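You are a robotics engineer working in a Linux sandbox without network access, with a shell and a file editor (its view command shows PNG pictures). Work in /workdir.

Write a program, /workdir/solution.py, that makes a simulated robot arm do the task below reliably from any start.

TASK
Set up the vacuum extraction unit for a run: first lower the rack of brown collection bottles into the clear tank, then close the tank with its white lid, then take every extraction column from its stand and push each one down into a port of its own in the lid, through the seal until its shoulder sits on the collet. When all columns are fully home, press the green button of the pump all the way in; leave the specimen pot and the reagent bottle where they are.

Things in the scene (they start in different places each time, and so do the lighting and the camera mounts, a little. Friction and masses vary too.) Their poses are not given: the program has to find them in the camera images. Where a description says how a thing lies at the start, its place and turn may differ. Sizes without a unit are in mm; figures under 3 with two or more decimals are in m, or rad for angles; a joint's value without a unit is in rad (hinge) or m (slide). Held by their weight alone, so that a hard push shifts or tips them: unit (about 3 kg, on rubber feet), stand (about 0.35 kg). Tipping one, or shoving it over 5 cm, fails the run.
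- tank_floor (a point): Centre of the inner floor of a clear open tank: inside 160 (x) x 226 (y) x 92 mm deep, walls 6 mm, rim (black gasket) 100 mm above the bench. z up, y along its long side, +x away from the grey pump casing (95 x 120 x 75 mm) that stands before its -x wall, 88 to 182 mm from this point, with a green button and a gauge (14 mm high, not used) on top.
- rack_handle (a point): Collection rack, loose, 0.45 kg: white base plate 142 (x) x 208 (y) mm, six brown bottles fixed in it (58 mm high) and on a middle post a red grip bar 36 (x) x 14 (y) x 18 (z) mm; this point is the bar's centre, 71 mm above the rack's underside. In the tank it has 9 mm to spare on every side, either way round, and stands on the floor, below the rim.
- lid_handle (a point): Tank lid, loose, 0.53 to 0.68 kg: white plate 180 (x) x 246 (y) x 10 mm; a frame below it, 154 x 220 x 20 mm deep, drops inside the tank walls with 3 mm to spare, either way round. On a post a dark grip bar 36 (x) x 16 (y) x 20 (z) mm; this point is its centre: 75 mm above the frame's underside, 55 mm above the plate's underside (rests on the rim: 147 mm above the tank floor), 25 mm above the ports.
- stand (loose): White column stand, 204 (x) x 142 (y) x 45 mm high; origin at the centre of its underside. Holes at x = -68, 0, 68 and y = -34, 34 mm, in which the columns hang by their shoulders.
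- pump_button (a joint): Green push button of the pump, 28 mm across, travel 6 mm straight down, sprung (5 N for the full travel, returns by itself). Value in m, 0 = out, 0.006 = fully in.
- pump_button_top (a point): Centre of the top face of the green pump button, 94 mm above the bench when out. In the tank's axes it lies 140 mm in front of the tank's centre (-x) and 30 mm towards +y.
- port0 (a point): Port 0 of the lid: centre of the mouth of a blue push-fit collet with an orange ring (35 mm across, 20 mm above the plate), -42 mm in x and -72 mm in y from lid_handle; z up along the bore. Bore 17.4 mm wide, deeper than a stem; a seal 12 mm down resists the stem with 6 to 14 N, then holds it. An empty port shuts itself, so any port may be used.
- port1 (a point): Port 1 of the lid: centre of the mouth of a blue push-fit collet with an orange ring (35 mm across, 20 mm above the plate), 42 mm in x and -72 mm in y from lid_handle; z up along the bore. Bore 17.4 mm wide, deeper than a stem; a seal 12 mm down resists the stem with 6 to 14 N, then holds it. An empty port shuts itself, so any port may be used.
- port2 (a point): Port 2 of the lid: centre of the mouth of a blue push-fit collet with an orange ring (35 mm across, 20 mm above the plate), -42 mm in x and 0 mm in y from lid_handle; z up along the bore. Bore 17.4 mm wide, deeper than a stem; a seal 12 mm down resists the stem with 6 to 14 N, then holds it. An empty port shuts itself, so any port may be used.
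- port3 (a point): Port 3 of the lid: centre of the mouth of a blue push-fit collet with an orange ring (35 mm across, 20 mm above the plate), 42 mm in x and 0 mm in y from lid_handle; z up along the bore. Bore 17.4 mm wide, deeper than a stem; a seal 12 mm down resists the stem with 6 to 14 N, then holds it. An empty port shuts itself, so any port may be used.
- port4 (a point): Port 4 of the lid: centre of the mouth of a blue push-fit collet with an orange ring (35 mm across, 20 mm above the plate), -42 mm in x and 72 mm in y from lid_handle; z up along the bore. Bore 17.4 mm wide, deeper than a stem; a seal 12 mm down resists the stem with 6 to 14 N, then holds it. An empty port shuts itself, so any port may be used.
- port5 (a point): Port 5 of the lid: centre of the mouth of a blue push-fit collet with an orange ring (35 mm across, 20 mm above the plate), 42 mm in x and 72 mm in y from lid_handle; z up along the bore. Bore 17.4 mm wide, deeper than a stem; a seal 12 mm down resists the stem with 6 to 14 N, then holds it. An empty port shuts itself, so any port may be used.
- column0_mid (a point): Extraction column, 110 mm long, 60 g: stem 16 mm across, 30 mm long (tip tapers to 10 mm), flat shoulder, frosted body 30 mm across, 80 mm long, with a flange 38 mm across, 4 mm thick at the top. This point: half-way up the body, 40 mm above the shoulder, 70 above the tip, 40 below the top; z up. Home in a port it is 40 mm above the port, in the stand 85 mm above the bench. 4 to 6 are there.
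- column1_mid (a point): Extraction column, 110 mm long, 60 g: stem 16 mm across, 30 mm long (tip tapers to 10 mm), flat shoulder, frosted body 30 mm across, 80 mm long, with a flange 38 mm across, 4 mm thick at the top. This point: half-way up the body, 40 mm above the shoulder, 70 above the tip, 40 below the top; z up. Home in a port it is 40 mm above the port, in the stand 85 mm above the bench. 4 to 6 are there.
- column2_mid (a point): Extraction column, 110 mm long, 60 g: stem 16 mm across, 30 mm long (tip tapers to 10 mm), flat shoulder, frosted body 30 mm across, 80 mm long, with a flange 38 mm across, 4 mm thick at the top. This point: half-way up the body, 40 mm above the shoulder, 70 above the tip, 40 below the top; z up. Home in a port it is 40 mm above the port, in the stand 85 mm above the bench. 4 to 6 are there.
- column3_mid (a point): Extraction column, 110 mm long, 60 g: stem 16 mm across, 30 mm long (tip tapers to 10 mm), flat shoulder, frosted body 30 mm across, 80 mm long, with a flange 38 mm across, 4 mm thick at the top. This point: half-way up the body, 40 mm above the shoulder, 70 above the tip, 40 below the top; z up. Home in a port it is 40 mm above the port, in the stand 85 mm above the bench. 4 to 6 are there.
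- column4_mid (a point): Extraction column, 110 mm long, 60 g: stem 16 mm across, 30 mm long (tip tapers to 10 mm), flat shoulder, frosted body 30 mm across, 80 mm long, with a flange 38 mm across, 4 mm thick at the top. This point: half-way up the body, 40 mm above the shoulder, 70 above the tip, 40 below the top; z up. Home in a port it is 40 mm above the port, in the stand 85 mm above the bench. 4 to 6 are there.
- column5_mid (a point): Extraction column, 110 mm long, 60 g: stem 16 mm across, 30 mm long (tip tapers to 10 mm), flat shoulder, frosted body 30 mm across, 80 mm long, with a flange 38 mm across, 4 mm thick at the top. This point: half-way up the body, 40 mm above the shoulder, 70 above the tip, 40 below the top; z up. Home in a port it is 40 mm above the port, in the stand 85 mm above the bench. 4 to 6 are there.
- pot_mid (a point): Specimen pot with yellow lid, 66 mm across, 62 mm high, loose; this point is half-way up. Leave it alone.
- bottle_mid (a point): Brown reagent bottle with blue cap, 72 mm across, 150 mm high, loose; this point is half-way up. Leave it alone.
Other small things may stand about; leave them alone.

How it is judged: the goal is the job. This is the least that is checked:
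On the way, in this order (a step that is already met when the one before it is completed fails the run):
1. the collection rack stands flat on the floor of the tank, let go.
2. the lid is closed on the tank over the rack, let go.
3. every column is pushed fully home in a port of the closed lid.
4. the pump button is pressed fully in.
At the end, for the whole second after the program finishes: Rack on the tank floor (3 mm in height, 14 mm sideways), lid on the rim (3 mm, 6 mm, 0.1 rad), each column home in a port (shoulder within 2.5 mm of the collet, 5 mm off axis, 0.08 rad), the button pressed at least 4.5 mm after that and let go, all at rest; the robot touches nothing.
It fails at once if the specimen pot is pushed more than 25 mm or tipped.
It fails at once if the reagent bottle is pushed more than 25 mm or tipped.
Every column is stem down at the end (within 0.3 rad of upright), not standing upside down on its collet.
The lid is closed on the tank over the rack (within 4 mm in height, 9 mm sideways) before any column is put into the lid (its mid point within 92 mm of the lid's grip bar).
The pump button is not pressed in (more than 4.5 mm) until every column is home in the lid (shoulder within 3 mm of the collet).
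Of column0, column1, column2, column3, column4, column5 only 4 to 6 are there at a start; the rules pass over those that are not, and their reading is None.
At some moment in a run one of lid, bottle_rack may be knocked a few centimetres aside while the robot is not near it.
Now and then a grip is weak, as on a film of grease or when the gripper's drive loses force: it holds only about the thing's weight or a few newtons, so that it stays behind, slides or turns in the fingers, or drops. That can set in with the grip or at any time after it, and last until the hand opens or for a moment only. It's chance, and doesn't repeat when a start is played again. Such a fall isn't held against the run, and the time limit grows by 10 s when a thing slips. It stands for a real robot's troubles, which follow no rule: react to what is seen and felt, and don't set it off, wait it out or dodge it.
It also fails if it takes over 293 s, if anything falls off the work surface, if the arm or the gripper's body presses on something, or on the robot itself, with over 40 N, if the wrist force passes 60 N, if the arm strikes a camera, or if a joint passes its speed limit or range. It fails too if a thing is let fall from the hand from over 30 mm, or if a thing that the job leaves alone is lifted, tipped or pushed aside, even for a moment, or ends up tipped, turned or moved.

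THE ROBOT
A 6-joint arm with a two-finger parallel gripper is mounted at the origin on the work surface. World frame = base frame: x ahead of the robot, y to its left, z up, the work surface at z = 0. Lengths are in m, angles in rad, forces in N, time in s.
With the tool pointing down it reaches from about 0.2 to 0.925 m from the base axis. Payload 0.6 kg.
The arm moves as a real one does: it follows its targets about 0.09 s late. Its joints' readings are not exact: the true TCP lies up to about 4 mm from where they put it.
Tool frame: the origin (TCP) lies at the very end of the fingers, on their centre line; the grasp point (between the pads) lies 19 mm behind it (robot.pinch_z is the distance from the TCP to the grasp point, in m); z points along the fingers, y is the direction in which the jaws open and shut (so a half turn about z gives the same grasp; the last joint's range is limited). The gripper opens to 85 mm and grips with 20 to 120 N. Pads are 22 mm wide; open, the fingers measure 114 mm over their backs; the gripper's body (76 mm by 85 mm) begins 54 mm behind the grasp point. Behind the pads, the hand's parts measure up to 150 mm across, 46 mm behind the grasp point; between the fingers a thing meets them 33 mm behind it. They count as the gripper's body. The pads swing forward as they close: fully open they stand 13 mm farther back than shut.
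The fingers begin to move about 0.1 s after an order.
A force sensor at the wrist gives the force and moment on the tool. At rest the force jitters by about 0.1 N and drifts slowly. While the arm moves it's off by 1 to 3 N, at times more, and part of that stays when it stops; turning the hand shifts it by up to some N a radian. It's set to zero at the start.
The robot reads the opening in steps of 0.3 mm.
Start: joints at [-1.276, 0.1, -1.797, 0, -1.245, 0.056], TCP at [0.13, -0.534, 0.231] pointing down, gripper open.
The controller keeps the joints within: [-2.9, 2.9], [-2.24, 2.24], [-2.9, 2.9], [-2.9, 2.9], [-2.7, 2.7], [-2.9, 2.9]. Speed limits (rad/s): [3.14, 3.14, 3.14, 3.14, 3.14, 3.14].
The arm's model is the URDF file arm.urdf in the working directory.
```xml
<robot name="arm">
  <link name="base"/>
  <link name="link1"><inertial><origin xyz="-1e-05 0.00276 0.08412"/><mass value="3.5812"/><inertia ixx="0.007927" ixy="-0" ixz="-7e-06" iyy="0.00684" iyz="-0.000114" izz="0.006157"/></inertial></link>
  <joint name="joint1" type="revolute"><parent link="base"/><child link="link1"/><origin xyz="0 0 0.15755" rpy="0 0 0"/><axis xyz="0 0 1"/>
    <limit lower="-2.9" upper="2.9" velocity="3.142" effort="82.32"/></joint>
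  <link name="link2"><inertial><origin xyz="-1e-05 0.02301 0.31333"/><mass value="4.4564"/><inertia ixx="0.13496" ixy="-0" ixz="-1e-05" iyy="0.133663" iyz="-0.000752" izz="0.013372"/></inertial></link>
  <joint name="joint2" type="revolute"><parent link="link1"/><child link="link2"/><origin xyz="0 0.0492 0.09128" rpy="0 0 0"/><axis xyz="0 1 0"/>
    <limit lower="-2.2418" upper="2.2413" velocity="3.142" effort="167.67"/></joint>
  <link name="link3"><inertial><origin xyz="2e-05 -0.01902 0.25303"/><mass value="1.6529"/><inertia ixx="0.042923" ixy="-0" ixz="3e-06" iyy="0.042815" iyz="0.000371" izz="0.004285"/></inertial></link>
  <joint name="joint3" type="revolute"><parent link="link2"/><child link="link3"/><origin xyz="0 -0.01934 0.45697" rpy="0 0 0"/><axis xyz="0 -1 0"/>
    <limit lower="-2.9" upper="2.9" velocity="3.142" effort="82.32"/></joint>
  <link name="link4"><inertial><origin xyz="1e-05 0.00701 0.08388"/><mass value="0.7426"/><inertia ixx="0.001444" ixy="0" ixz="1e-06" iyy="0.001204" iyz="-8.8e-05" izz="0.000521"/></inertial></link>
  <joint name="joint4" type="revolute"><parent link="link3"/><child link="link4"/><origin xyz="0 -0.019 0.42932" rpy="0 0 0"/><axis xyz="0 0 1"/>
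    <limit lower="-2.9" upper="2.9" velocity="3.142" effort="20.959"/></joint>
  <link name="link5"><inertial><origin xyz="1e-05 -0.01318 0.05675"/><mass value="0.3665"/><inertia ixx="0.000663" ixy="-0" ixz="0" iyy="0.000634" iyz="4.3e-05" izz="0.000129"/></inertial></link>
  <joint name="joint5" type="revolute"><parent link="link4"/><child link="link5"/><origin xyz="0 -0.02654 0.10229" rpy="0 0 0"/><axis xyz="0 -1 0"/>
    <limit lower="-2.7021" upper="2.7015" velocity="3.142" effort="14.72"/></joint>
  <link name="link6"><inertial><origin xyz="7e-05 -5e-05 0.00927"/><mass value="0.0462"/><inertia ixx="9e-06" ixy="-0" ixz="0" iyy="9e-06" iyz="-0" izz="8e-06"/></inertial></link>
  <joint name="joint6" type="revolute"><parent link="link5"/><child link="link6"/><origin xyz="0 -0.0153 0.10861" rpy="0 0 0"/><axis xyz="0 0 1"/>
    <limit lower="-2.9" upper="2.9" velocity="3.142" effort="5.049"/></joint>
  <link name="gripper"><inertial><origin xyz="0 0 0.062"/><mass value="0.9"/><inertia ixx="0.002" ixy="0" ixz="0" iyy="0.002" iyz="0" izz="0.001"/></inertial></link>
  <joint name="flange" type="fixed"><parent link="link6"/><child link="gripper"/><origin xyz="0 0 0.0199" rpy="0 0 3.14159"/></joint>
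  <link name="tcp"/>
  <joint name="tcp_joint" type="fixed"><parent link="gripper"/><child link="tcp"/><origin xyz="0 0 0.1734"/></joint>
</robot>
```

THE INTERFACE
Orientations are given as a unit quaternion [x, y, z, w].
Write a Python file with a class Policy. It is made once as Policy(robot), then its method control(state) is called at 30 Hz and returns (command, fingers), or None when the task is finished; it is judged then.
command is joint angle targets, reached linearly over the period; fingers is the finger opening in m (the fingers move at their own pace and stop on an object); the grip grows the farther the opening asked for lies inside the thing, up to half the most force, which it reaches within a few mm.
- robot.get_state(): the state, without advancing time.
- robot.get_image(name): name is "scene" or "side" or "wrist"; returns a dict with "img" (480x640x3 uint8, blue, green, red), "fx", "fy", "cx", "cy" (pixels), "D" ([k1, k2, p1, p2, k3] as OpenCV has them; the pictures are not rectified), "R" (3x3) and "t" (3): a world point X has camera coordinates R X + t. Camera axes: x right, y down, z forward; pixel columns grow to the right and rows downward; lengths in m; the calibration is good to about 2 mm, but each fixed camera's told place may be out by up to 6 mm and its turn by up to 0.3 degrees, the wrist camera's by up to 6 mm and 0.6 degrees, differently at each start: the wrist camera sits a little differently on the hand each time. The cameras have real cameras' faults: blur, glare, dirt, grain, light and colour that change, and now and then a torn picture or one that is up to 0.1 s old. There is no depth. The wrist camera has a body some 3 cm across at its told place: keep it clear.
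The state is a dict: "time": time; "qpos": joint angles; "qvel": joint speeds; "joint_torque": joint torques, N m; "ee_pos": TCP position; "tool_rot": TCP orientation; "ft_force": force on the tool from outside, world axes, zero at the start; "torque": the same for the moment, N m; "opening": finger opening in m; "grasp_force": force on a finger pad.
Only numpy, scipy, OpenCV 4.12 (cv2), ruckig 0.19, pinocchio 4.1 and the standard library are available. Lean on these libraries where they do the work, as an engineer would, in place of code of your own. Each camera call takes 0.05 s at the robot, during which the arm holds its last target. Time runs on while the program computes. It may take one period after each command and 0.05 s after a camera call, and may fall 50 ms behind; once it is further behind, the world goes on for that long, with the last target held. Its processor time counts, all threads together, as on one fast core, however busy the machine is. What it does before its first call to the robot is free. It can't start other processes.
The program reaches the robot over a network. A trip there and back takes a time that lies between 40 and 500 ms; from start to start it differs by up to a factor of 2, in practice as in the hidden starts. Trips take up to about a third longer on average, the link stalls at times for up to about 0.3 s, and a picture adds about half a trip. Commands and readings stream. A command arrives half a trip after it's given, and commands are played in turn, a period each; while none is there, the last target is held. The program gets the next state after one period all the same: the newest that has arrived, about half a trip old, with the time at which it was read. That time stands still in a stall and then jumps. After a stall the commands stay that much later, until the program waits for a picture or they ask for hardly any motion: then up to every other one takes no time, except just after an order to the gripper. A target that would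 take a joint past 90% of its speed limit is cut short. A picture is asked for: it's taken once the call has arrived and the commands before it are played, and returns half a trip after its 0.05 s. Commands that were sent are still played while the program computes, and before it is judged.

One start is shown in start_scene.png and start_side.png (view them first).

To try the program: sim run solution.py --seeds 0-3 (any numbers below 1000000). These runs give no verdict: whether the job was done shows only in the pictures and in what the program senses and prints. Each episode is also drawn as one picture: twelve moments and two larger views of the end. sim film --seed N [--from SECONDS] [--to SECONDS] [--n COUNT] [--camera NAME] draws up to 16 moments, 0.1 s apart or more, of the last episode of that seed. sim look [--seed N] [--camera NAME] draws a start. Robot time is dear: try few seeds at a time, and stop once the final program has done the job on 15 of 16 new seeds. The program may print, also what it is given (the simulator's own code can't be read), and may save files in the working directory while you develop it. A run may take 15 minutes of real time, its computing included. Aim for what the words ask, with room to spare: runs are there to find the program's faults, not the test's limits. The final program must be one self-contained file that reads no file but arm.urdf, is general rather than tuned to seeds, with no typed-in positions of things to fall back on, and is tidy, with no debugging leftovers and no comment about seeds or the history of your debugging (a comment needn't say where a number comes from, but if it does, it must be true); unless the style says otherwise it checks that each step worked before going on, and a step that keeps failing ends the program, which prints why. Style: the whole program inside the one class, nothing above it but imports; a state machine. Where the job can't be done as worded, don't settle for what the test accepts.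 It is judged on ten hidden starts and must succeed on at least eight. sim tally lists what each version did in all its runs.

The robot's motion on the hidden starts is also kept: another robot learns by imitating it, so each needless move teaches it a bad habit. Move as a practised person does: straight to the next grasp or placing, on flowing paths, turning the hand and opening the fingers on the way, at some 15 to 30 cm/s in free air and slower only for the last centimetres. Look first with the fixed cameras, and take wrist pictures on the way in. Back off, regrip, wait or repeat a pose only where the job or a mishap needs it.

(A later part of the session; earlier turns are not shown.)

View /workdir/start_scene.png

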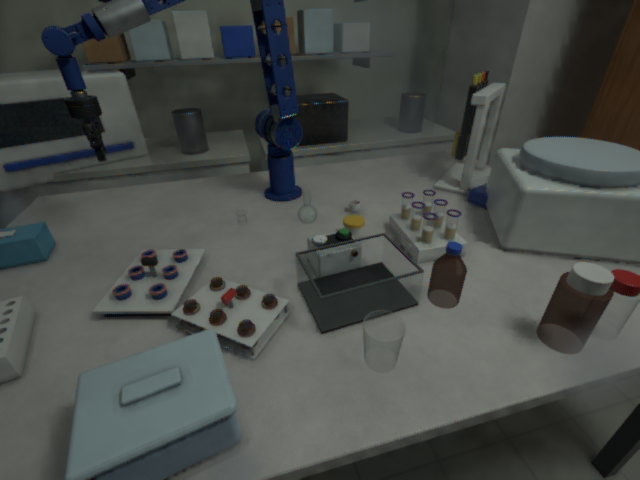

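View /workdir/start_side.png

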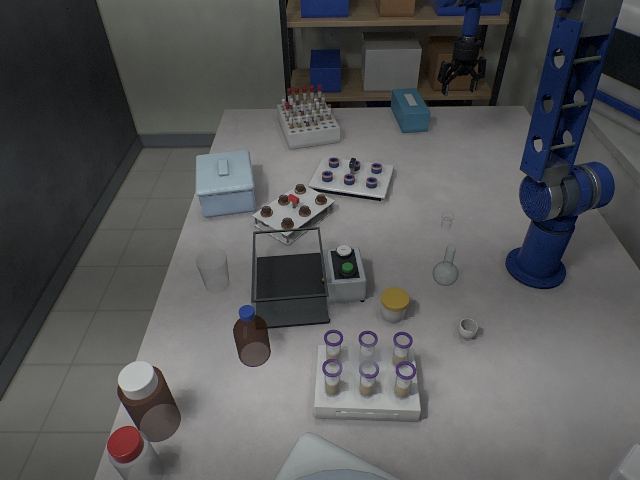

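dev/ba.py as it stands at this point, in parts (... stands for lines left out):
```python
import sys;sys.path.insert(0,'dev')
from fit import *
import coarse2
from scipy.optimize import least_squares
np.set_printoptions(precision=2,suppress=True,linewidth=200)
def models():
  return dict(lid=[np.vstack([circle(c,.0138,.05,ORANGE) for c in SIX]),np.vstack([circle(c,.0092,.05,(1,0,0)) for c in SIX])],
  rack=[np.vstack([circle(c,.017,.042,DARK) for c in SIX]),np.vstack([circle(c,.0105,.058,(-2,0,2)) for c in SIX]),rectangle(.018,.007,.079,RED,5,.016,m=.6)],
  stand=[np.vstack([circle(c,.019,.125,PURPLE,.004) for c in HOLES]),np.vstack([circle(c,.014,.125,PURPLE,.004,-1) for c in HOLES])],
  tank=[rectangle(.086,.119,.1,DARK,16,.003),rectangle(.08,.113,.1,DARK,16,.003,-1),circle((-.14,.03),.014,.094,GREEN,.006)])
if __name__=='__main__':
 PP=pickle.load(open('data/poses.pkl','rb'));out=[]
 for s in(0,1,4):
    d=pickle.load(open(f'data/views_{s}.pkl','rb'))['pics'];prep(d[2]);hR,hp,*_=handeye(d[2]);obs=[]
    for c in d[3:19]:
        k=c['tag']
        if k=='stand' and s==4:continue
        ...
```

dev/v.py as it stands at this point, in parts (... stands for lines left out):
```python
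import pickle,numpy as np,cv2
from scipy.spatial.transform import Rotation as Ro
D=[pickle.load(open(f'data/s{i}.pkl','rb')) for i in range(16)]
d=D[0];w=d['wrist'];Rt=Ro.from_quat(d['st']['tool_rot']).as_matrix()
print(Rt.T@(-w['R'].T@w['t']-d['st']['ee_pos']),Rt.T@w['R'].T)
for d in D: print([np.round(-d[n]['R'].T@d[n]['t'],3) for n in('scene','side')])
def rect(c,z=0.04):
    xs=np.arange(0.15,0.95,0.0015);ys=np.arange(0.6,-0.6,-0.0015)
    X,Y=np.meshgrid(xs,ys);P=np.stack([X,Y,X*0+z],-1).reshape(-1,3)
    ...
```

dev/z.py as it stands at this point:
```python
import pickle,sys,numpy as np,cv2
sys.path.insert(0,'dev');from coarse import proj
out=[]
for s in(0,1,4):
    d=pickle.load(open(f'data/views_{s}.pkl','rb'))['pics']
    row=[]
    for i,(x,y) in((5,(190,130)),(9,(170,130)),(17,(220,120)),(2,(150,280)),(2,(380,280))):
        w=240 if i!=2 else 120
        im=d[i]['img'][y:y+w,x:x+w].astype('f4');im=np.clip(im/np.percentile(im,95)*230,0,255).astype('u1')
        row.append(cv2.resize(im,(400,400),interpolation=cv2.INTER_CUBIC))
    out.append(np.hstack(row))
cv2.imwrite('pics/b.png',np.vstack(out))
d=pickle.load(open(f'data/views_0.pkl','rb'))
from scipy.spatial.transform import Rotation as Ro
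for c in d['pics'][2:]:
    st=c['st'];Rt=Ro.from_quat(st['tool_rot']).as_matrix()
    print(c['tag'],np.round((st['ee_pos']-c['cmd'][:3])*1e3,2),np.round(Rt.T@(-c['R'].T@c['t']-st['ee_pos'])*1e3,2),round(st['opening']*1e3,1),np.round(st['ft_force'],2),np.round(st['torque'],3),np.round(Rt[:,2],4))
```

```bash
cd /workdir; cat > solution.py <<'E'
import itertools
from collections import Counter
from types import SimpleNamespace

import cv2
import numpy as np
import pinocchio as pin
from ruckig import InputParameter, Ruckig, Trajectory
from scipy.ndimage import gaussian_filter1d, maximum_filter


class Policy:
    """Sets up the vacuum extraction unit: rack, lid, columns, pump button.

    A state machine. Each state is a generator method that yields once per control period and
    returns the name of the next state. The fixed cameras give rough places; the wrist camera,
    calibrated on the finger pads, gives exact poses by fitting outlines to edges.

    Things have pin.SE3 poses with the origin at the grip bar (rack, lid), the centre of the rim
    (tank) or the top of the flange (column). The hand is steered in the coordinates
    [x, y, z, yaw, tilt about x, tilt about y]; without tilt it points straight down.
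    """

    PERIOD = 1 / 30
    TRIES = 4
    FAST, NEAR, SLOW, CREEP = 0.30, 0.14, 0.05, 0.015     # m/s
    ACCELERATION, JERK = 0.9, 6.0
    TURN_RADIUS = 0.17            # path length that one radian of turn counts as
    MAX_LEAD = 0.014              # how far the target may run ahead of the hand in slow moves
    UP = np.array([0, 0, 1.0, 0, 0, 0])
    POINT_DOWN = np.diag([1.0, -1.0, -1.0])

    SIX = np.array([(x, y, 0) for y in (-0.072, 0, 0.072) for x in (-0.042, 0.042)])
    HOLES = np.array([(x, y, 0) for y in (-0.034, 0.034) for x in (-0.068, 0, 0.068)])
    BUTTON = np.array([-0.140, 0.030, -0.006])
    RIM_HEIGHT, STAND_FLANGE_HEIGHT = 0.100, 0.125
    CARRY_HEIGHT = 0.130          # of the underside of a carried rack or lid
    COLUMN_LENGTH, STEM_LENGTH, COLUMN_WIDTH = 0.110, 0.030, 0.030
    COLUMN_DEPTH = 0.027          # top above the grasp point: the flange is just behind the pads
    OPEN = 0.052

    # Weights on blue, green, red that rise across an edge, going out of the named colour.
    DARK, BLUE, BLACK = (0.33, 0.34, 0.33), (-1, 0, 1), (1, 0, 0)
    PURPLE, RED, GREEN, GREY = (-0.8, 1.3, -0.5), (0.5, 0.5, -1), (0.5, -1, 0.5), (-2, 0, 2)

    def __init__(self, robot):
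        cv2.setNumThreads(1)
        self.robot = robot
        self.arm = pin.buildModelFromUrdf("arm.urdf")
        self.arm_data = self.arm.createData()
        self.tcp = self.arm.getFrameId("tcp")
        self.make_models()
        self.lenses = {}
        self.failures = Counter()
        self.state = self.joints = self.target = None
        self.fingers = 0.085
        self.told_mount = self.mount_error = self.mount_info = None
        self.tank = self.stand = None
        self.tank_measured = False
        self.load = self.rack
        self.in_hand = self.free_force = self.goal = None
        self.columns, self.ports, self.filled = [], [], []
        self.enter("survey")

    # ------------------------------------------------------------------ state machine

    def control(self, state):
        self.state = state
        if self.joints is None:
            self.joints = np.array(state["qpos"], float)
            self.target = self.coordinates(self.hand_pose(), 0.0)
        while self.running is not None:
            try:
                next(self.running)
                return self.joints.copy(), self.fingers
            except StopIteration as finished:
                self.enter(finished.value)
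        return None

    def enter(self, name):
        self.running = None if name in ("done", "stopped") else getattr(self, name)()

    def retry(self, step, reason, next_state):
        """Count a failure of a step; name the state to go on with, or stop if it keeps failing."""
        self.failures[step] += 1
        if self.failures[step] >= self.TRIES:
            print(f"Stopped: {step} failed {self.TRIES} times, last because {reason}.")
            return "stopped"
        print(f"Trying {step} again: {reason}.")
        return next_state

    # ------------------------------------------------------------------ states: survey

    def survey(self):
        """Find everything roughly with the fixed cameras and calibrate the wrist camera."""
        views = [self.photo("scene"), self.photo("side")]
        self.calibrate_wrist(self.photo("wrist"))
        found = {name: self.search(views, name) for name in self.patterns}
        yield
        missing = [name for name, pose in found.items() if pose is None]
        if missing:
            return self.retry("the survey", f"the {missing[0]} was not seen", "survey")
        self.rack.pose, self.lid.pose = found["rack"], found["lid"]
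        self.tank, self.stand = found["tank"], found["stand"]
        return "approach_load"

    # ------------------------------------------------------------------ states: rack and lid

    def approach_load(self):
        """Go to above the rack or lid and measure it; it may have been knocked or dropped."""
        load = self.load
        hover = self.coordinates_at(load.pose.translation + [0, 0, 0.085], self.grip_yaw(load.pose))
        self.fingers = self.OPEN
        yield from self.travel(hover, max(hover[2], 0.16))
        view = yield from self.look()
        self.calibrate_wrist(view)
        pose = self.measure_load(view, load, load.pose)
        if pose is None:
            yield from self.move([(self.raised(0.27), self.FAST, 0)])
            pose = self.measure_load((yield from self.look()), load, load.pose)
            if pose is None:
                pose = self.search([self.photo("scene"), self.photo("side")], load.name)
            load.pose = load.pose if pose is None else pose
            return self.retry(f"finding the {load.name}", "it was not under the hand", "approach_load")
        shift = np.linalg.norm(pose.translation - load.pose.translation)
        load.pose = pose
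        if self.is_seated(load):
            return self.next_job()
        if shift > 0.07:
            return self.retry(f"finding the {load.name}", "it lay too far aside", "approach_load")
        return "grip_load"

    def grip_load(self):
        """Come down along the post and close the fingers on the grip bar."""
        load = self.load
        pose = load.pose if self.tilt(load.pose) > 0.05 else self.level(load.pose)
        pose = self.nearest_half_turn(pose, self.target[3])
        grip = self.hand_at(pose, -self.robot.pinch_z - 0.003)
        if (yield from self.move([(self.hand_at(pose, 0.025), self.FAST, 0), (grip, self.NEAR, 0.02)],
                                 self.force_guard(12))):
            yield from self.back_off(0.05)
            return self.retry(f"gripping the {load.name}", "the fingers met something", "approach_load")
        self.free_force = self.force()
        if not (yield from self.close_on(load.bar)):
            yield from self.release()
            return self.retry(f"gripping the {load.name}", "the fingers missed the bar", "approach_load")
        self.in_hand = self.hand_pose().actInv(pose)
        return "carry_load"

    def carry_load(self):
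        """Lift the load over the rim and bring it above the tank."""
        load = self.load
        lowest = self.apply(self.hand_pose() * self.in_hand, load.corners)[:, 2].min()
        lift = max(self.CARRY_HEIGHT - lowest, 0.02)
        # While the tank is not measured, stop a little short so that its far rim stays in view.
        short = 0.0 if self.tank_measured else load.corners[:, 0].max() - 0.058
        above = self.shifted(self.level(self.tank), [-short, 0, self.CARRY_HEIGHT - self.RIM_HEIGHT + load.height])
        hover = self.coordinates(above * self.in_hand.inverse(), self.yaw(self.tank))
        legs = [(self.target + lift * self.UP, self.FAST, 0), (hover, self.FAST, 0.025)]
        if (yield from self.move(legs, lambda: not self.holds(load.bar))):
            return "recover_load"
        return "align_load"

    def align_load(self):
        """Measure the load in the hand, and the tank if need be, and work out where to set it."""
        load = self.load
        view = yield from self.look()
        pose = self.measure_load(view, load, view.hand * self.in_hand)
        if not self.holds(load.bar):
            return "recover_load"
        if pose is None:
            return self.retry(f"aligning the {load.name}", "it was not seen in the hand", "align_load")
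        pose = self.nearest_half_turn(pose, self.target[3])
        self.in_hand = view.hand.actInv(pose)
        if not self.tank_measured:
            self.hide(view, self.apply(pose, load.corners))
            if not self.measure_tank(view):
                return self.retry(f"aligning the {load.name}", "the tank's rim was not seen", "align_load")
        seat = self.shifted(self.level(self.tank), [0, 0, load.seat])
        self.goal = self.steer(view, seat * self.in_hand.inverse())
        return "lower_load"

    def lower_load(self):
        """Lower the load until the tank bears it, let go and check how it sits."""
        load = self.load
        entry = self.goal + (load.height - load.seat + 0.012) * self.UP
        entry[2] = min(entry[2], self.target[2])
        legs = [(entry, self.NEAR, 0), (self.goal + 0.012 * self.UP, self.NEAR, 0.002),
                (self.goal - 0.002 * self.UP, self.SLOW, 0.002), (self.goal - 0.012 * self.UP, self.CREEP, 0.0003)]
        yield from self.move(legs, lambda: not self.holds(load.bar) or self.force()[2] > self.free_force[2] + 0.5)
        if not self.holds(load.bar):
            return "recover_load"
        yield from self.ease_off()
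        if self.state["ee_pos"][2] > self.goal[2] + 0.012:
            self.tank_measured = False
            return self.retry(f"placing the {load.name}", "it caught on the rim", "carry_load")
        load.pose = self.hand_pose() * self.in_hand
        yield from self.release()
        return "check_load"

    def check_load(self):
        """See that the load sits as it should. With the rack in, measure the tank for the lid."""
        load = self.load
        if load is self.rack:
            yield from self.move([(self.raised(self.RIM_HEIGHT + 0.07), self.FAST, 0)])
            view = yield from self.look()
            self.tank_measured = self.measure_tank(view)
        else:
            view = self.photo("wrist")
        pose = self.measure_load(view, load, load.pose)
        if pose is not None:
            load.pose = pose
            if self.is_seated(load):
                return self.next_job()
        self.tank_measured = False
        return self.retry(f"placing the {load.name}", "it was not seen seated", "approach_load")

    def recover_load(self):
        """The load has left the fingers: look for it below."""
        load = self.load
        x, y, z = self.state["ee_pos"]
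        load.pose = self.flat_pose([x, y, load.height], self.target[3])
        self.fingers = self.OPEN
        yield from self.move([(self.raised(0.17 if z < 0.12 else 0.26), self.FAST, 0)])
        pose = self.measure_load((yield from self.look()), load, load.pose)
        load.pose = load.pose if pose is None else pose
        at_hand = pose is not None and not self.is_seated(load) and z < 0.12 and self.tilt(pose) < 0.05
        return self.retry(f"carrying the {load.name}", "it slipped out of the fingers",
                          "grip_load" if at_hand else "approach_load")

    def is_seated(self, load):
        offset = self.level(self.tank).actInv(load.pose)
        return (np.abs(offset.translation[:2]).max() < load.play + 0.003
                and abs(offset.translation[2] - load.seat) < 0.005 and self.tilt(load.pose) < 0.04)

    def next_job(self):
        if self.load is self.rack:
            self.load = self.lid
            return "approach_load"
        self.lid.pose = self.nearest_half_turn(self.level(self.lid.pose), self.yaw(self.tank))
        return "survey_stand"

    # ------------------------------------------------------------------ states: columns

    def survey_stand(self):
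        """Measure the columns in the stand and give each a port, the farthest ports first."""
        hover = self.coordinates_at(self.stand.translation + [0, 0, 0.085], self.stand_yaw())
        self.fingers = self.OPEN
        yield from self.travel(hover, self.clear_height(hover, 0.075))
        view = yield from self.look()
        self.calibrate_wrist(view)
        columns = self.measure_columns(view)
        count = len(columns) + len(self.filled)
        if not columns or not max(4, len(self.filled) + len(self.ports)) <= count <= 6:
            return self.retry("counting the columns", f"{count} were accounted for", "survey_stand")
        self.columns = sorted(columns, key=lambda top: np.linalg.norm(top - self.lid.pose.translation))
        free = [port for port in range(6) if port not in self.filled]
        free.sort(key=lambda port: np.linalg.norm(self.column_home(port) - self.stand.translation))
        self.ports = free[:len(columns)][::-1]
        return "grip_column"

    def grip_column(self):
        """Take the next column by its body, just under the flange."""
        top = self.columns[0]
        grip = self.coordinates_at(top - [0, 0, self.COLUMN_DEPTH + self.robot.pinch_z], self.stand_yaw())
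        above = self.coordinates_at(top + [0, 0, 0.02], grip[3])
        legs = self.route(above, self.clear_height(above, 0.035)) + [(grip, self.NEAR, 0.01)]
        if (yield from self.move(legs, self.force_guard(10))):
            yield from self.back_off(0.05)
            return self.retry(self.column_step(), "the fingers met something", "survey_stand")
        if not (yield from self.close_on(self.COLUMN_WIDTH)):
            yield from self.release()
            return self.retry(self.column_step(), "the fingers missed it", "survey_stand")
        self.in_hand = self.hand_pose().actInv(self.flat_pose(top, grip[3]))
        return "carry_column"

    def carry_column(self):
        """Draw the column out of the stand and bring its tip above the port."""
        top = self.column_home(self.ports[0]) + [0, 0, self.STEM_LENGTH + 0.02]
        hover = self.coordinates(self.flat_pose(top, self.port_yaw()) * self.in_hand.inverse(), self.port_yaw())
        hang = self.COLUMN_LENGTH + self.in_hand.translation[2]
        legs = self.route(hover, self.clear_height(hover, 0.02, hang))
        if (yield from self.move(legs, lambda: not self.holds(self.COLUMN_WIDTH))):
            self.fingers = self.OPEN
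            return self.retry(self.column_step(), "it slipped out of the fingers", "survey_stand")
        return "align_column"

    def align_column(self):
        """Measure the port and the column in the hand, and line them up."""
        view = yield from self.look()
        self.measure_ports(view)
        column = self.measure_held_column(view)
        if column is None:
            return self.retry(self.column_step(), "it was not seen in the hand", "align_column")
        self.in_hand = view.hand.actInv(column)
        home = self.flat_pose(self.column_home(self.ports[0]), self.port_yaw())
        self.goal = self.steer(view, home * self.in_hand.inverse())
        return "push_column"

    def push_column(self):
        """Push the stem through the seal until the shoulder stops it."""
        rest = self.force()

        def stopped():
            entering = self.state["ee_pos"][2] > self.goal[2] + 0.021
            return self.force()[2] - rest[2] > (8 if entering else 19)

        legs = [(self.goal + (self.STEM_LENGTH + 0.006) * self.UP, self.NEAR, 0),
                (self.goal - 0.003 * self.UP, self.SLOW, 0.002), (self.goal - 0.018 * self.UP, self.CREEP, 0.0003)]
        yield from self.move(legs, stopped)
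        yield from self.ease_off()
        if self.state["ee_pos"][2] > self.goal[2] + 0.018:
            yield from self.move([(self.goal + (self.STEM_LENGTH + 0.02) * self.UP, self.NEAR, 0)])
            return self.retry(self.column_step(), "its tip missed the bore", "align_column")
        yield from self.release()
        return "check_column"

    def check_column(self):
        """See from the height of its flange that the column is home."""
        home = self.column_home(self.ports[0])
        column = self.measure_flange(self.photo("wrist"), home)
        if column is None:
            yield
            return self.retry(self.column_step(), "it was not seen in its port", "check_column")
        if column[2] - home[2] > 0.002:
            grip = self.coordinates_at(column - [0, 0, self.COLUMN_DEPTH + self.robot.pinch_z], self.target[3])
            self.goal = grip - (column[2] - home[2]) * self.UP
            yield from self.move([(grip, self.SLOW, 0)])
            yield from self.close_on(self.COLUMN_WIDTH)
            return self.retry(self.column_step(), "it stood proud of its collet", "push_column")
        self.filled.append(self.ports.pop(0))
        self.columns.pop(0)
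        return "grip_column" if self.columns else "approach_button"

    def column_step(self):
        return f"column {len(self.filled) + 1}"

    def column_home(self, port):
        """Where the top of a column is when it is home in this port."""
        return self.lid.pose.act(self.SIX[port] + [0, 0, self.COLUMN_LENGTH - self.STEM_LENGTH - 0.025])

    def port_yaw(self, turn=np.radians(40)):
        """Jaws slantwise between the neighbours, with the camera on the side of the stand."""
        return self.yaw(self.tank) + np.copysign(turn, self.tank.actInv(self.stand).translation[1])

    def stand_yaw(self):
        """Jaws along a diagonal of the stand's grid."""
        return self.nearest_angle(self.yaw(self.stand) + np.pi / 4, self.port_yaw(), np.pi / 2)

    def clear_height(self, goal, radius, hang=0.0):
        """Hand height at which what hangs below it passes over everything on the way to the goal."""
        start, way = self.target[:2], goal[:2] - self.target[:2]
        height = 0.165
        for port in self.filled:
            top = self.column_home(port)
            along = np.clip((top[:2] - start) @ way / max(way @ way, 1e-9), 0, 1)
            if np.linalg.norm(start + along * way - top[:2]) < radius + 0.03:
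                height = top[2]
        return height + hang + 0.018

    # ------------------------------------------------------------------ states: button

    def approach_button(self):
        """Go to above the button, see that the stand is empty and measure the button."""
        button = self.level(self.tank).act(self.BUTTON)
        hover = self.coordinates_at(button + [0, 0, 0.07], self.port_yaw(np.radians(105)))
        top = self.column_home(0)[2]

        def shut_when_clear():
            if self.state["ee_pos"][2] > top + 0.005:
                self.fingers = 0.0

        yield from self.move(self.route(hover, top + 0.025, blend=0.008), shut_when_clear)
        self.fingers = 0.0
        view = yield from self.look()
        if self.find_flanges([self.photo("side")]):
            return self.retry("emptying the stand", "a column is still in it", "survey_stand")
        fit = self.best_fit(view, self.button_outline, [self.flat_pose(button, 0)], [0.005] * 2 + [0.002] + [0.005] * 3)
        if fit.quality < 0.5:
            return self.retry("the button", "it was not seen", "approach_button")
        self.goal = self.coordinates_at(fit.pose.translation, hover[3])
        return "press_button"

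    def press_button(self):
        """Press with the closed fingertips until the button meets its stop, then withdraw."""
        rest = self.force()
        legs = [(self.goal + 0.008 * self.UP, self.NEAR, 0), (self.goal - 0.007 * self.UP, self.SLOW, 0.002),
                (self.goal - 0.016 * self.UP, self.CREEP, 0.0003)]
        at_stop = yield from self.move(legs, lambda: self.force()[2] - rest[2] > 10)
        depth = self.goal[2] - self.state["ee_pos"][2]
        yield from self.move([(self.goal + 0.05 * self.UP, self.NEAR, 0)])
        if not at_stop or depth < 0.0035:
            return self.retry("the button", "it did not go in to its stop", "press_button")
        print(f"Done: rack in, lid closed, {len(self.filled)} columns home, button pressed.")
        return "done"

    # ------------------------------------------------------------------ motion

    def move(self, legs, interrupt=None):
        """Follow legs of (end, speed, blend); each starts when the one before has blend m left.

        Brakes and returns True as soon as interrupt() is true.
        """
        origin = previous = self.target
        plan, start, end_time = [], 0.0, 0.0
        for end, speed, blend in legs:
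            step = end - previous
            length = max(np.linalg.norm(step[:3]), self.TURN_RADIUS * np.linalg.norm(step[3:]))
            if length < 1e-4:
                continue
            if plan:
                _, before, _, before_length, _ = plan[-1]
                start += next(t for t in np.linspace(0, before.duration, 120)
                              if before_length - before.at_time(t)[0][0] <= blend + 1e-9)
            plan.append((start, self.profile(length, speed), step / length, length, speed))
            end_time = max(end_time, start + plan[-1][1].duration)
            previous = end
        clock, velocity = 0.0, np.zeros(6)
        while clock < end_time:
            if interrupt and interrupt():
                yield from self.brake(velocity)
                return True
            rate = 1.0
            if all(speed <= self.SLOW for begin, profile, _, _, speed in plan if clock < begin + profile.duration):
                lead = self.state["ee_pos"][2] - self.target[2]
                rate = np.clip((self.MAX_LEAD - lead) / 0.005 + 0.2, 0.2, 1.0)
            clock += rate * self.PERIOD
            target = origin + sum(direction * profile.at_time(np.clip(clock - begin, 0, profile.duration))[0][0]
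                                  for begin, profile, direction, _, _ in plan)
            velocity = (target - self.target) / self.PERIOD
            self.aim(target)
            yield
        return False

    def profile(self, length, speed):
        limits = InputParameter(1)
        limits.target_position, limits.max_velocity = [length], [speed]
        limits.max_acceleration, limits.max_jerk = [self.ACCELERATION], [self.JERK]
        trajectory = Trajectory(1)
        Ruckig(1).calculate(limits, trajectory)
        return trajectory

    def brake(self, velocity):
        periods = int(np.linalg.norm(velocity[:3]) / 0.06)
        for share in np.linspace(1, 0, periods + 2)[1:-1]:
            self.aim(self.target + share * velocity * self.PERIOD)
            yield

    def route(self, goal, height, blend=0.02):
        """Legs that go up to a height, across and down to the goal, with rounded corners."""
        if np.linalg.norm(goal[:2] - self.target[:2]) < 0.005:
            return [(goal, self.FAST, 0)]
        across = goal.copy()
        across[2] = max(goal[2], height)
        return [(self.raised(height), self.FAST, 0), (across, self.FAST, blend), (goal, self.FAST, blend)]

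    def travel(self, goal, height):
        yield from self.move(self.route(goal, height))

    def raised(self, height):
        return self.target + max(height - self.target[2], 0.0) * self.UP

    def back_off(self, distance):
        yield from self.move([(self.target + distance * self.UP, self.NEAR, 0)])

    def ease_off(self):
        """Take the spring out of the arm, so that the hand stays put when it lets go."""
        yield from self.wait(3)
        yield from self.move([(self.raised(self.state["ee_pos"][2] - 0.0005), self.NEAR, 0)])

    def wait(self, periods):
        for _ in range(periods):
            yield

    def aim(self, target):
        """Set the joint targets for these hand coordinates (Newton steps from the last ones)."""
        goal = self.pose_from(target)
        for _ in range(3):
            jacobian = pin.computeFrameJacobian(self.arm, self.arm_data, self.joints, self.tcp)
            pin.framesForwardKinematics(self.arm, self.arm_data, self.joints)
            error = pin.log6(self.arm_data.oMf[self.tcp].actInv(goal)).vector
            self.joints = self.joints + np.linalg.solve(jacobian, error)
        self.target = target

    def steer(self, view, hand):
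        """Coordinates that bring the hand to a pose, given how it sagged when the view was taken."""
        yaw = self.target[3]
        return self.target + self.coordinates(hand, yaw) - self.coordinates(view.hand, yaw)

    # ------------------------------------------------------------------ hand

    def close_on(self, width):
        """Close the fingers; true if they have stopped on something of this width."""
        self.fingers = width - 0.012
        for _ in range(45):
            yield
            if self.state["grasp_force"] > 25 or self.state["opening"] < width - 0.008:
                break
        return abs(self.state["opening"] - width) < 0.005

    def holds(self, width):
        return self.state["opening"] > width - 0.006

    def release(self):
        self.fingers = self.OPEN
        for _ in range(45):
            yield
            if self.state["opening"] > self.OPEN - 0.012:
                break

    def force(self):
        return np.array(self.state["ft_force"])

    def force_guard(self, limit):
        rest = self.force()
        return lambda: np.linalg.norm(self.force() - rest) > limit

    def hand_pose(self):
        return pin.XYZQUATToSE3(np.r_[self.state["ee_pos"], self.state["tool_rot"]])

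    def hand_at(self, pose, height):
        """Coordinates of the hand on the z axis of a thing, pointing at it."""
        return self.coordinates(pose * pin.SE3(self.POINT_DOWN, np.array([0, 0, height])), self.target[3])

    def grip_yaw(self, pose):
        """Of the two ways round to take a bar, the one with less turning from here to the tank."""
        return self.nearest_angle(self.yaw(pose), 0.4 * self.target[3] + 0.6 * self.yaw(self.tank), np.pi)

    # ------------------------------------------------------------------ geometry

    def pose_from(self, coordinates):
        tilt = pin.exp3(np.r_[coordinates[4:], 0.0])
        return pin.SE3(tilt @ pin.rpy.rpyToMatrix(0, 0, coordinates[3]) @ self.POINT_DOWN, coordinates[:3])

    def coordinates(self, hand, near_yaw):
        upright = pin.SE3(hand.rotation @ self.POINT_DOWN, hand.translation)
        return np.r_[hand.translation, self.nearest_angle(self.yaw(upright), near_yaw, 2 * np.pi),
                     self.tilt_vector(upright)[:2]]

    @staticmethod
    def coordinates_at(position, yaw):
        return np.r_[position, yaw, 0.0, 0.0]

    @staticmethod
    def flat_pose(position, yaw):
        return pin.SE3(pin.rpy.rpyToMatrix(0, 0, float(yaw)), np.array(position, float))

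    @staticmethod
    def shifted(pose, offset):
        return pose * pin.SE3(np.eye(3), np.array(offset, float))

    @staticmethod
    def apply(pose, points):
        return points @ pose.rotation.T + pose.translation

    @staticmethod
    def tilt_vector(pose):
        return pin.log3(pin.Quaternion.FromTwoVectors(np.array([0, 0, 1.0]), pose.rotation[:, 2].copy()).matrix())

    @staticmethod
    def nearest_angle(angle, near, period):
        return angle + period * np.round((near - angle) / period)

    def tilt(self, pose):
        return np.linalg.norm(self.tilt_vector(pose))

    def yaw(self, pose):
        turn = pin.exp3(-self.tilt_vector(pose)) @ pose.rotation
        return np.arctan2(turn[1, 0], turn[0, 0])

    def level(self, pose):
        return self.flat_pose(pose.translation, self.yaw(pose))

    def nearest_half_turn(self, pose, yaw):
        return pose * self.flat_pose([0, 0, 0], 0 if np.cos(self.yaw(pose) - yaw) > 0 else np.pi)

    # ------------------------------------------------------------------ models of the things

    def make_models(self):
        """Outlines for the wrist camera and plan patterns for the fixed cameras.

        An outline has a row for each edge point: position, outward normal, tangent, depth of the
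        side wall below it (which widens the outline where it faces the camera), colour weights.
        """
        def around_six(radius, height, colour):
            return np.vstack([self.circle(centre + [0, 0, height], radius, colour) for centre in self.SIX])

        def box(x, y, bottom, top):
            return np.array(list(itertools.product((-x, x), (-y, y), (bottom, top))))

        self.rack = SimpleNamespace(
            name="rack", pose=None, bar=0.014, height=0.071, seat=-0.021, play=0.009,
            corners=box(0.071, 0.104, -0.071, -0.026), spots=self.SIX + [0, 0, -0.022],
            outline=np.vstack([around_six(0.0107, -0.013, self.GREY), around_six(0.0183, -0.0265, self.DARK),
                               self.rectangle(0.0174, 0.0064, 0.008, self.RED, 6, wall=0.014, span=0.6)]))
        self.lid = SimpleNamespace(
            name="lid", pose=None, bar=0.016, height=0.075, seat=0.055, play=0.003,
            corners=box(0.090, 0.123, -0.075, -0.045), spots=self.SIX + [0, 0, -0.025],
            outline=np.vstack([around_six(0.0147, -0.025, self.BLUE), around_six(0.0088, -0.025, self.BLACK)]))
        self.rim_outline = np.vstack([self.rectangle(0.086, 0.119, 0, self.DARK, 48, wall=0.003, span=0.97),
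                                      self.rectangle(0.080, 0.113, 0, self.DARK, 24, wall=0.003, outward=-1)])
        self.flange_outline = np.vstack([self.circle([0, 0, 0], 0.0187, self.PURPLE, 40, wall=0.0022),
                                         self.circle([0, 0, 0], 0.0136, self.PURPLE, 40, wall=0.0022, outward=-1)])
        self.button_outline = self.circle([0, 0, 0], 0.014, self.GREEN, 40, wall=0.005)

        # name: (height of the origin, turns to try, least score, [(feature, points, weight), ...])
        any_turn = np.radians(np.arange(-90, 90, 4))
        rim = self.rectangle(0.083, 0.116, 0, self.DARK, 6)[:, :3]
        self.patterns = {
            "rack": (self.rack.height, any_turn, 0.4, [("brown", self.rack.spots, 1), ("red", np.zeros((1, 3)), 0.5)]),
            "lid": (self.lid.height, any_turn, 0.15, [("blue", self.SIX + [0, 0, -0.032], 1)]),
            "tank": (self.RIM_HEIGHT, np.radians(np.arange(-60, 60, 2)), 0.4,
                     [("line", rim, 1), ("green", self.BUTTON[None], 0.5)]),
            "stand": (self.STAND_FLANGE_HEIGHT, any_turn, 0.05, [("ring", self.HOLES, 1)]),
        }

    @staticmethod
    def circle(centre, radius, colour, count=24, wall=0.0, outward=1):
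        angles = np.linspace(0, 2 * np.pi, count, endpoint=False)
        rays = np.c_[np.cos(angles), np.sin(angles), np.zeros(count)]
        return np.c_[centre + radius * rays, outward * rays, np.cross([0, 0, 1], rays),
                     np.tile([wall, *colour], (count, 1))]

    @staticmethod
    def segment(start, end, normal, colour, count, wall=0.0):
        tangent = np.subtract(end, start) / np.linalg.norm(np.subtract(end, start))
        return np.c_[np.linspace(start, end, count), np.tile([*normal, *tangent, wall, *colour], (count, 1))]

    def rectangle(self, x, y, z, colour, count, wall=0.0, outward=1, span=0.9):
        sides = []
        for side in (-1, 1):
            normal = side * outward
            sides += [self.segment((side * x, -span * y, z), (side * x, span * y, z), (normal, 0, 0), colour, count, wall),
                      self.segment((-span * x, side * y, z), (span * x, side * y, z), (0, normal, 0), colour, count, wall)]
        return np.vstack(sides)

    def pad_outline(self, opening):
        """The edges of the finger pads that the wrist camera sees against the bench (hand frame)."""
        tip = np.sqrt(0.0575 ** 2 - (opening / 2 - 0.0057) ** 2) - 0.0575
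        edges = []
        for side in (-1, 1):
            face, back = side * opening / 2, side * (opening / 2 + 0.0067)
            edges += [
                self.segment((0.011, face + side * 0.002, tip - 0.0033), (0.011, back - side * 0.001, tip - 0.0033),
                             (1, 0, 0), self.DARK, 8),
                self.segment((-0.007, face, tip), (0.007, face, tip), (0, -side, 0), self.DARK, 10),
                self.segment((-0.011, face, tip - 0.003), (-0.011, face, tip - 0.020), (-1, -side, 0), self.DARK, 10),
                self.segment((0.011, back, tip - 0.005), (0.011, back, tip - 0.010), (0, side, 0), self.DARK, 5)]
        return np.vstack(edges)

    # ------------------------------------------------------------------ pictures

    def look(self):
        """Let the arm settle and take a wrist picture."""
        yield from self.wait(4)
        return self.photo("wrist")

    def photo(self, name):
        """An undistorted picture with the bench as white (1, 1, 1); .camera maps world to camera."""
        shot = self.robot.get_image(name)
        matrix = np.array([[shot["fx"], 0, shot["cx"]], [0, shot["fy"], shot["cy"]], [0, 0, 1]])
        if name not in self.lenses:
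            self.lenses[name] = cv2.initUndistortRectifyMap(matrix, np.array(shot["D"], float), None, matrix,
                                                            shot["img"].shape[1::-1], cv2.CV_32FC1)
        image = cv2.remap(shot["img"], *self.lenses[name], cv2.INTER_LINEAR, borderMode=cv2.BORDER_REPLICATE)
        pixels = image[::8, ::8].reshape(-1, 3) if name == "wrist" else image[200:400:4, 180:500:4].reshape(-1, 3)
        brightness = pixels.sum(1)
        low, high = np.percentile(brightness, [55, 85])
        white = pixels[(brightness >= low) & (brightness <= high)].mean(0)
        view = SimpleNamespace(image=cv2.transform(np.float32(image), np.diag(1 / np.maximum(white, 1))),
                               matrix=matrix, camera=pin.SE3(np.array(shot["R"]), np.array(shot["t"])),
                               hidden=np.zeros(image.shape[:2], np.uint8))
        if name == "wrist":
            if self.told_mount is None:
                self.told_mount, self.mount_error = view.camera * self.hand_pose(), pin.SE3.Identity()
            view.hand = view.camera.actInv(self.told_mount)
            view.camera = self.mount_error * view.camera
            view.opening = self.robot.get_state()["opening"]
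            for side in (-1, 1):
                face = side * (view.opening / 2 - 0.001)
                finger = [(x, face + side * out, z) for x in (-0.013, 0.013)
                          for out, z in ((0, 0), (0.016, 0), (0, -0.07), (0.06, -0.05), (0.06, -0.08))]
                self.hide(view, self.apply(view.hand, np.array(finger)))
        return view

    def project(self, view, points):
        rays = self.apply(view.camera, points) @ view.matrix.T
        return rays[:, :2] / np.maximum(rays[:, 2:], 0.01)

    def hide(self, view, points):
        """Mark what lies behind the hull of these world points as not to be seen."""
        cv2.fillConvexPoly(view.hidden, cv2.convexHull(np.int32(self.project(view, points))), 1)

    # ------------------------------------------------------------------ rough search in plan views

    def plan_feature(self, views, feature, corner, size, cell):
        """How strongly a feature shows on a level plane, as a grid of (columns, rows) = size cells."""
        total = 0
        for view in views:
            rotation = view.camera.rotation
            to_image = view.matrix @ np.c_[rotation[:, :2] * cell, view.camera.act(np.array(corner, float))]
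            plan = cv2.warpPerspective(view.image, to_image, size, flags=cv2.INTER_LINEAR | cv2.WARP_INVERSE_MAP,
                                       borderValue=(1, 1, 1))
            total = total + self.feature_map(plan, feature, cell)
        return total / len(views)

    @staticmethod
    def feature_map(plan, feature, cell):
        blue, green, red = cv2.split(plan)
        grey = (blue + green + red) / 3
        scale = grey + 0.15

        def darker_than_around(width):
            around = cv2.morphologyEx(grey, cv2.MORPH_CLOSE, np.ones((int(width / cell) | 1,) * 2, np.uint8))
            return np.clip(2.2 * (around - grey) / (around + 0.1), 0, 1)

        if feature == "ring":
            purple = np.clip(((red + blue) / 2 - green - np.maximum(red - blue, 0)) / scale / 0.25, 0, 1)
            steps = np.arange(-int(0.028 / cell), int(0.028 / cell) + 1) * cell
            radius = np.hypot(*np.meshgrid(steps, steps))
            band, beside = abs(radius - 0.016) < 0.0035, (radius < 0.009) | (abs(radius - 0.025) < 0.003)
            response = np.maximum(cv2.filter2D(purple, -1, band / band.sum() - 1.5 * beside / beside.sum()), 0)
            return cv2.GaussianBlur(response, (0, 0), 0.0025 / cell)
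        if feature == "line":
            return cv2.GaussianBlur(darker_than_around(0.02), (0, 0), 0.003 / cell)
        if feature == "red":
            strength = (red - np.maximum(green, blue)) / scale / 0.7
        elif feature == "green":
            strength = (green - np.maximum(red, blue)) / scale / 0.3
        elif feature == "blue":
            strength = np.minimum((blue - green) / scale / 0.3, 1) * darker_than_around(0.06)
        else:
            strength = np.minimum((red - blue) / scale / 0.2, 1) * darker_than_around(0.06)
        return cv2.GaussianBlur(np.clip(strength, 0, 1), (0, 0), 0.006 / cell)

    def search(self, views, name):
        """The level pose within the arm's reach at which a thing's pattern scores best, or None."""
        height, turns, least, parts = self.patterns[name]
        cell, margin, corner, (width, length) = 0.003, 55, np.array([0.18, -0.66]), (240, 440)
        maps = [np.pad(self.plan_feature(views, feature, [*corner, height + points[0, 2]], (width, length), cell), margin)
                * (weight / len(points)) for feature, points, weight in parts]
        best, pose = least, None
        for turn in turns:
            score = np.zeros((length, width), np.float32)
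            for grid, (_, points, _) in zip(maps, parts):
                offsets = self.apply(self.flat_pose([0, 0, 0], turn), points)[:, :2]
                for column, row in np.rint(offsets / cell).astype(int) + margin:
                    score += grid[row:row + length, column:column + width]
            _, peak, _, place = cv2.minMaxLoc(score)
            if peak > best:
                best, pose = peak, self.flat_pose([*(corner + cell * np.array(place)), height], turn)
        return pose

    def find_flanges(self, views):
        """Rough places of the flanges at the stand."""
        cell, cells = 0.002, 150
        corner = self.stand.translation - [cell * cells / 2, cell * cells / 2, 0]
        score = self.plan_feature(views, "ring", corner, (cells, cells), cell)
        rows, columns = np.nonzero((score == maximum_filter(score, 21)) & (score > max(0.15, 0.35 * score.max())))
        tops = corner + cell * np.c_[columns, rows, 0 * rows]
        return [top for top in tops if np.linalg.norm(top - self.stand.translation) < 0.13]

    # ------------------------------------------------------------------ exact poses from edges

    def find_edges(self, view, outline, pose, reach):
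        """Look up to reach pixels to either side of each outline point for the edge it predicts."""
        normals, tangents = outline[:, 3:6] @ pose.rotation.T, outline[:, 6:9] @ pose.rotation.T
        towards_camera = view.camera.inverse().translation - self.apply(pose, outline[:, :3])
        wall = outline[:, 9] * ((towards_camera * normals).sum(1) > 0)
        points = outline[:, :3] - np.outer(wall, [0, 0, 1])
        world = self.apply(pose, points)
        pixels = self.project(view, world)
        across = (self.project(view, world + 1e-4 * tangents) - pixels)[:, ::-1] * [1, -1]
        across /= np.linalg.norm(across, axis=1, keepdims=True) + 1e-12
        across *= np.sign(((self.project(view, world + 1e-4 * normals) - pixels) * across).sum(1, keepdims=True))
        inside = np.clip(pixels, 4, np.array(view.hidden.shape[::-1]) - 5)
        visible = (inside == pixels).all(1) & (view.hidden[np.int32(inside[:, 1]), np.int32(inside[:, 0])] == 0)

        steps = np.arange(-reach - 3, reach + 3.1, 0.5)
        samples = cv2.remap(view.image, np.float32(inside[:, None] + steps[:, None] * across[:, None]), None,
                            cv2.INTER_LINEAR, borderMode=cv2.BORDER_REPLICATE)
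        slope = 2 * gaussian_filter1d(np.einsum("nkc,nc->nk", samples, outline[:, 10:]), 1.8, axis=1, order=1)[:, 5:-5]
        peak = slope[:, 1:-1].argmax(1) + 1
        before, at, after = (slope[np.arange(len(peak)), peak + k] for k in (-1, 0, 1))
        found = visible & (at > 0.02) & (at >= before) & (at >= after)
        shift = steps[5:-5][peak] + 0.25 * (before - after) / np.minimum(before - 2 * at + after, -1e-9)
        return points, pixels + across * np.where(found, shift, 0)[:, None], across, found, visible

    def fit(self, view, outline, start, prior, info, reaches):
        """Robust Gauss-Newton fit of a pose, from start, drawn to prior with this information."""
        pose = start
        for reach in reaches:
            points, edges, across, found, visible = self.find_edges(view, outline, pose, reach)
            for tolerance in (reach, reach / 2, max(reach / 4, 0.7)):
                world = self.apply(pose, points)
                pixels = self.project(view, world)
                error = ((pixels - edges) * across).sum(1)
                depth = np.maximum(self.apply(view.camera, world)[:, 2:], 0.01)
                gradient = np.c_[across, -(across * pixels).sum(1)] @ view.matrix @ view.camera.rotation / depth
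                jacobian = np.c_[gradient, np.cross(world - pose.translation, gradient)]
                weighted = jacobian.T * (found / (1 + (error / tolerance) ** 2) ** 2)
                gained = weighted @ jacobian
                offset = np.r_[pose.translation - prior.translation, pin.log3(pose.rotation @ prior.rotation.T)]
                step = -np.linalg.solve(gained + info, weighted @ error + info @ offset)
                pose = pin.SE3(pin.exp3(step[3:]) @ pose.rotation, pose.translation + step[:3])
        agreeing = int((found & (abs(error) < 1.2)).sum())
        return SimpleNamespace(pose=pose, gained=gained, agreeing=agreeing, quality=agreeing / max(visible.sum(), 25))

    def best_fit(self, view, outline, starts, spread, reaches=(9, 5, 3, 2), enough=0.85):
        """The best fit from several starts; spread says how far the pose may stray from a start."""
        info, best = np.diag(1 / np.square(spread)), None
        for start in starts:
            fit = self.fit(view, outline, start, start, info, reaches)
            if best is None or fit.agreeing > best.agreeing:
                best = fit
            if best.quality > enough and best.agreeing > 0.6 * len(outline):
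                break
        return best

    def around(self, pose, step):
        return [self.shifted(pose, [x, y, 0]) for x, y in itertools.product((0, -step, step), repeat=2)]

    def calibrate_wrist(self, view):
        """Refine where the camera sits on the hand from how it sees the empty finger pads."""
        if self.mount_info is None:
            self.mount_info = np.diag(1 / np.square([0.004] * 3 + [0.005] * 3))
            starts = self.around(self.mount_error, 0.004)
        else:
            starts = [self.mount_error]
        outline = self.pad_outline(view.opening)
        outline[:, :3] = self.apply(self.told_mount, outline[:, :3])
        outline[:, 3:9] = (outline[:, 3:9].reshape(-1, 3) @ self.told_mount.rotation.T).reshape(-1, 6)
        own = SimpleNamespace(image=view.image, matrix=view.matrix, camera=pin.SE3.Identity(), hidden=0 * view.hidden)
        fit = max((self.fit(own, outline, start, self.mount_error, self.mount_info, (8, 5, 3, 2)) for start in starts),
                  key=lambda candidate: candidate.agreeing)
        if fit.quality > 0.7:
            view.camera = fit.pose * self.mount_error.actInv(view.camera)
            self.mount_error, self.mount_info = fit.pose, self.mount_info + fit.gained
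        elif len(starts) > 1:
            self.mount_info = None

    def measure_load(self, view, load, guess):
        """The full pose of the rack or lid, near a guess or anywhere else in the picture, or None."""
        spread = [0.02] * 3 + [0.1] * 3
        fit = self.best_fit(view, load.outline, [guess], spread)
        if fit.quality < 0.75 or fit.agreeing < 0.55 * len(load.outline):
            fit = self.best_fit(view, load.outline, [fit.pose] + self.poses_from_spots(view, load), spread, enough=0.75)
        return fit.pose if fit.quality > 0.45 and fit.agreeing > 0.33 * len(load.outline) else None

    def poses_from_spots(self, view, load):
        """Likely poses of the rack or lid, from its brown bottles or orange rings taken three at a time."""
        blue, green, red = cv2.split(cv2.GaussianBlur(view.image, (0, 0), 1))
        warm = np.uint8((red - blue) / (red + green + blue + 0.45) > 0.05)
        spots = []
        for contour in cv2.findContours(warm, cv2.RETR_EXTERNAL, cv2.CHAIN_APPROX_SIMPLE)[0]:
            hull = cv2.convexHull(contour)
            centre, radius = cv2.minEnclosingCircle(hull)
            if 9 < radius < 65 and cv2.contourArea(hull) > 1.3 * radius ** 2:
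                spots.append((*centre, radius))
        spots = np.array(sorted(spots, key=lambda spot: np.hypot(spot[0] - 320, spot[1] - 220))[:12]).reshape(-1, 3)
        ranked = []
        for three, corner in itertools.product(itertools.permutations(spots, 3), ([0, 1, 2], [1, 0, 3])):
            three = np.array(three)
            if np.linalg.norm(three[1:, :2] - three[0, :2], axis=1).max() > 7 * three[:, 2].max():
                continue
            _, turns, places = cv2.solveP3P(load.spots[corner], three[:, :2].copy(), view.matrix, None, cv2.SOLVEPNP_AP3P)
            for turn, place in zip(turns, places):
                pose = view.camera.actInv(pin.SE3(pin.exp3(turn.ravel()), place.ravel()))
                if pose.rotation[2, 2] > 0.6 and 0.03 < pose.translation[2] < 0.26:
                    pixels = self.project(view, self.apply(pose, load.spots))
                    misses = np.linalg.norm(pixels[:, None] - spots[:, :2], axis=2).min(1)
                    ranked.append((np.minimum(misses, 25).sum() + 10 * (1 - pose.rotation[2, 2]), pose))
        return [pose for _, pose in sorted(ranked, key=lambda entry: entry[0])[:10]]

    def measure_tank(self, view):
        fit = self.best_fit(view, self.rim_outline, self.around(self.level(self.tank), 0.009),
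                            [0.015, 0.015, 0.004, 0.005, 0.005, 0.08], reaches=(12, 6, 3, 2), enough=0.75)
        if fit.quality > 0.45:
            self.tank = fit.pose
        return fit.quality > 0.45

    def measure_ports(self, view):
        """Follow the small shifts of the closed lid."""
        fit = self.best_fit(view, self.lid.outline, [self.lid.pose], [0.002, 0.002, 0.0005, 0.004, 0.004, 0.005],
                            reaches=(5, 3, 2))
        if fit.agreeing > 40:
            self.lid.pose = self.level(fit.pose)

    def measure_flange(self, view, top):
        """The top of an upright column near this place, or None."""
        start = self.flat_pose(top, 0)
        starts = [self.shifted(start, [0, 0, rise]) for rise in (0, 0.005, 0.010)]
        fit = self.best_fit(view, self.flange_outline, starts, [0.003, 0.003, 0.004, 0.01, 0.01, 0.01], enough=0.7)
        return fit.pose.translation.copy() if fit.quality > 0.5 else None

    def measure_columns(self, view):
        tops = [self.measure_flange(view, top) for top in self.find_flanges([view])]
        tops = [top for top in tops if top is not None]
        return [np.r_[top[:2], np.median(np.array(tops)[:, 2])] for top in tops]

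    def measure_held_column(self, view):
        """The pose of the column in the hand, where it may have slid or turned, or None."""
        view.hidden[:] = 0
        upright = self.flat_pose(view.hand.act(np.array([0, 0, self.in_hand.translation[2]])), self.target[3])
        starts = [self.shifted(upright, [x, 0, 0]) for x in (0, -0.004, 0.004)]
        fit = self.best_fit(view, self.flange_outline, starts, [0.004, 0.004, 0.004, 0.1, 0.1, 0.01], enough=0.7)
        if fit.quality < 0.45:
            return None
        return fit.pose if self.tilt(fit.pose) > 0.04 else self.level(fit.pose)
E
cat > dev/off.py <<'E'
import sys,pickle,time,numpy as np,cv2,pinocchio as pin
sys.path.insert(0,'/workdir');import solution
np.set_printoptions(precision=1,suppress=True,linewidth=200)
class Rob:
    pinch_z=.0187
    def get_image(s,n):return s.c
    def get_state(s):return s.c['st']
def mk():
    r=Rob();return r,solution.Policy(r)
def ph(P,c,name='wrist'):
    P.robot.c=c
    if 'st' in c:P.state=c['st']
    return P.photo(name)
def sp(P,T):return None if T is None else (T.translation*1e3,round(np.degrees(P.yaw(T)),1),P.tilt_vector(T)[:2]*1e3)
def spy(P):
    f=P.best_fit
    def g(*a,**k):
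        r=f(*a,**k);P.q=(round(r.quality,2),r.agreeing);P.last=r;return r
    P.best_fit=g
E
cat > dev/t1.py <<'E'
from off import *
PP=pickle.load(open('data/poses.pkl','rb'))
for i in range(16):
    r,P=mk();d=pickle.load(open(f'data/s{i}.pkl','rb'));t=time.time()
    vs=[ph(P,d[n],n) for n in('scene','side')];d['wrist']['st']=d['st'];v=ph(P,d['wrist']);P.calibrate_wrist(v)
    F={n:P.search(vs,n) for n in P.patterns};t=time.time()-t;P.stand=F['stand']
    print(i,round(t,2),[None if T is None else np.r_[(T.translation[:2]-PP[i][n][1:3])*1e3,np.degrees(P.yaw(T)-PP[i][n][3])] for n,T in F.items()],len(P.find_flanges(vs[1:])),P.mount_error.translation*1e3,P.mount_info is not None)
for s in(0,1,4):
    r,P=mk();spy(P);d=pickle.load(open(f'data/views_{s}.pkl','rb'))['pics'];vs=[ph(P,d[0],'side'),ph(P,d[1],'scene')];F={n:P.search(vs,n) for n in P.patterns};P.calibrate_wrist(ph(P,d[2]));P.stand=F['stand']
    for c in d[3:19]:
        k=c['tag'];t=time.time();v=ph(P,c);P.calibrate_wrist(v)
        if k in('rack','lid'):
            o=sp(P,P.measure_load(v,getattr(P,k),F[k])),P.q,round(time.time()-t,2),sp(P,P.measure_load(v,getattr(P,k),P.shifted(F[k],[.04,.03,0])))
        elif k=='tank':P.tank=F[k];P.measure_tank(v);o=sp(P,P.tank)
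        else:o=(np.array(P.measure_columns(v))*1e3).ravel()
        print(s,k,o,P.q,round(time.time()-t,2))
r,P=mk();spy(P);d=pickle.load(open(f'data/col_0.pkl','rb'))['pics'];P.calibrate_wrist(ph(P,d[2]));P.in_hand=pin.SE3(np.eye(3),np.array([0,0,-.046]))
for c in d:
    if c['tag'] in('grip','up','port','home'):
        v=ph(P,c);P.target=c['cmd'];P.measure_held_column(v);T=v.hand.actInv(P.last.pose);print(c['tag'],T.translation*1e3,T.rotation[:2,2]*1e3,P.q)
E
python3 dev/t1.py | sed 's/array//g;s/np.float64//g'
```

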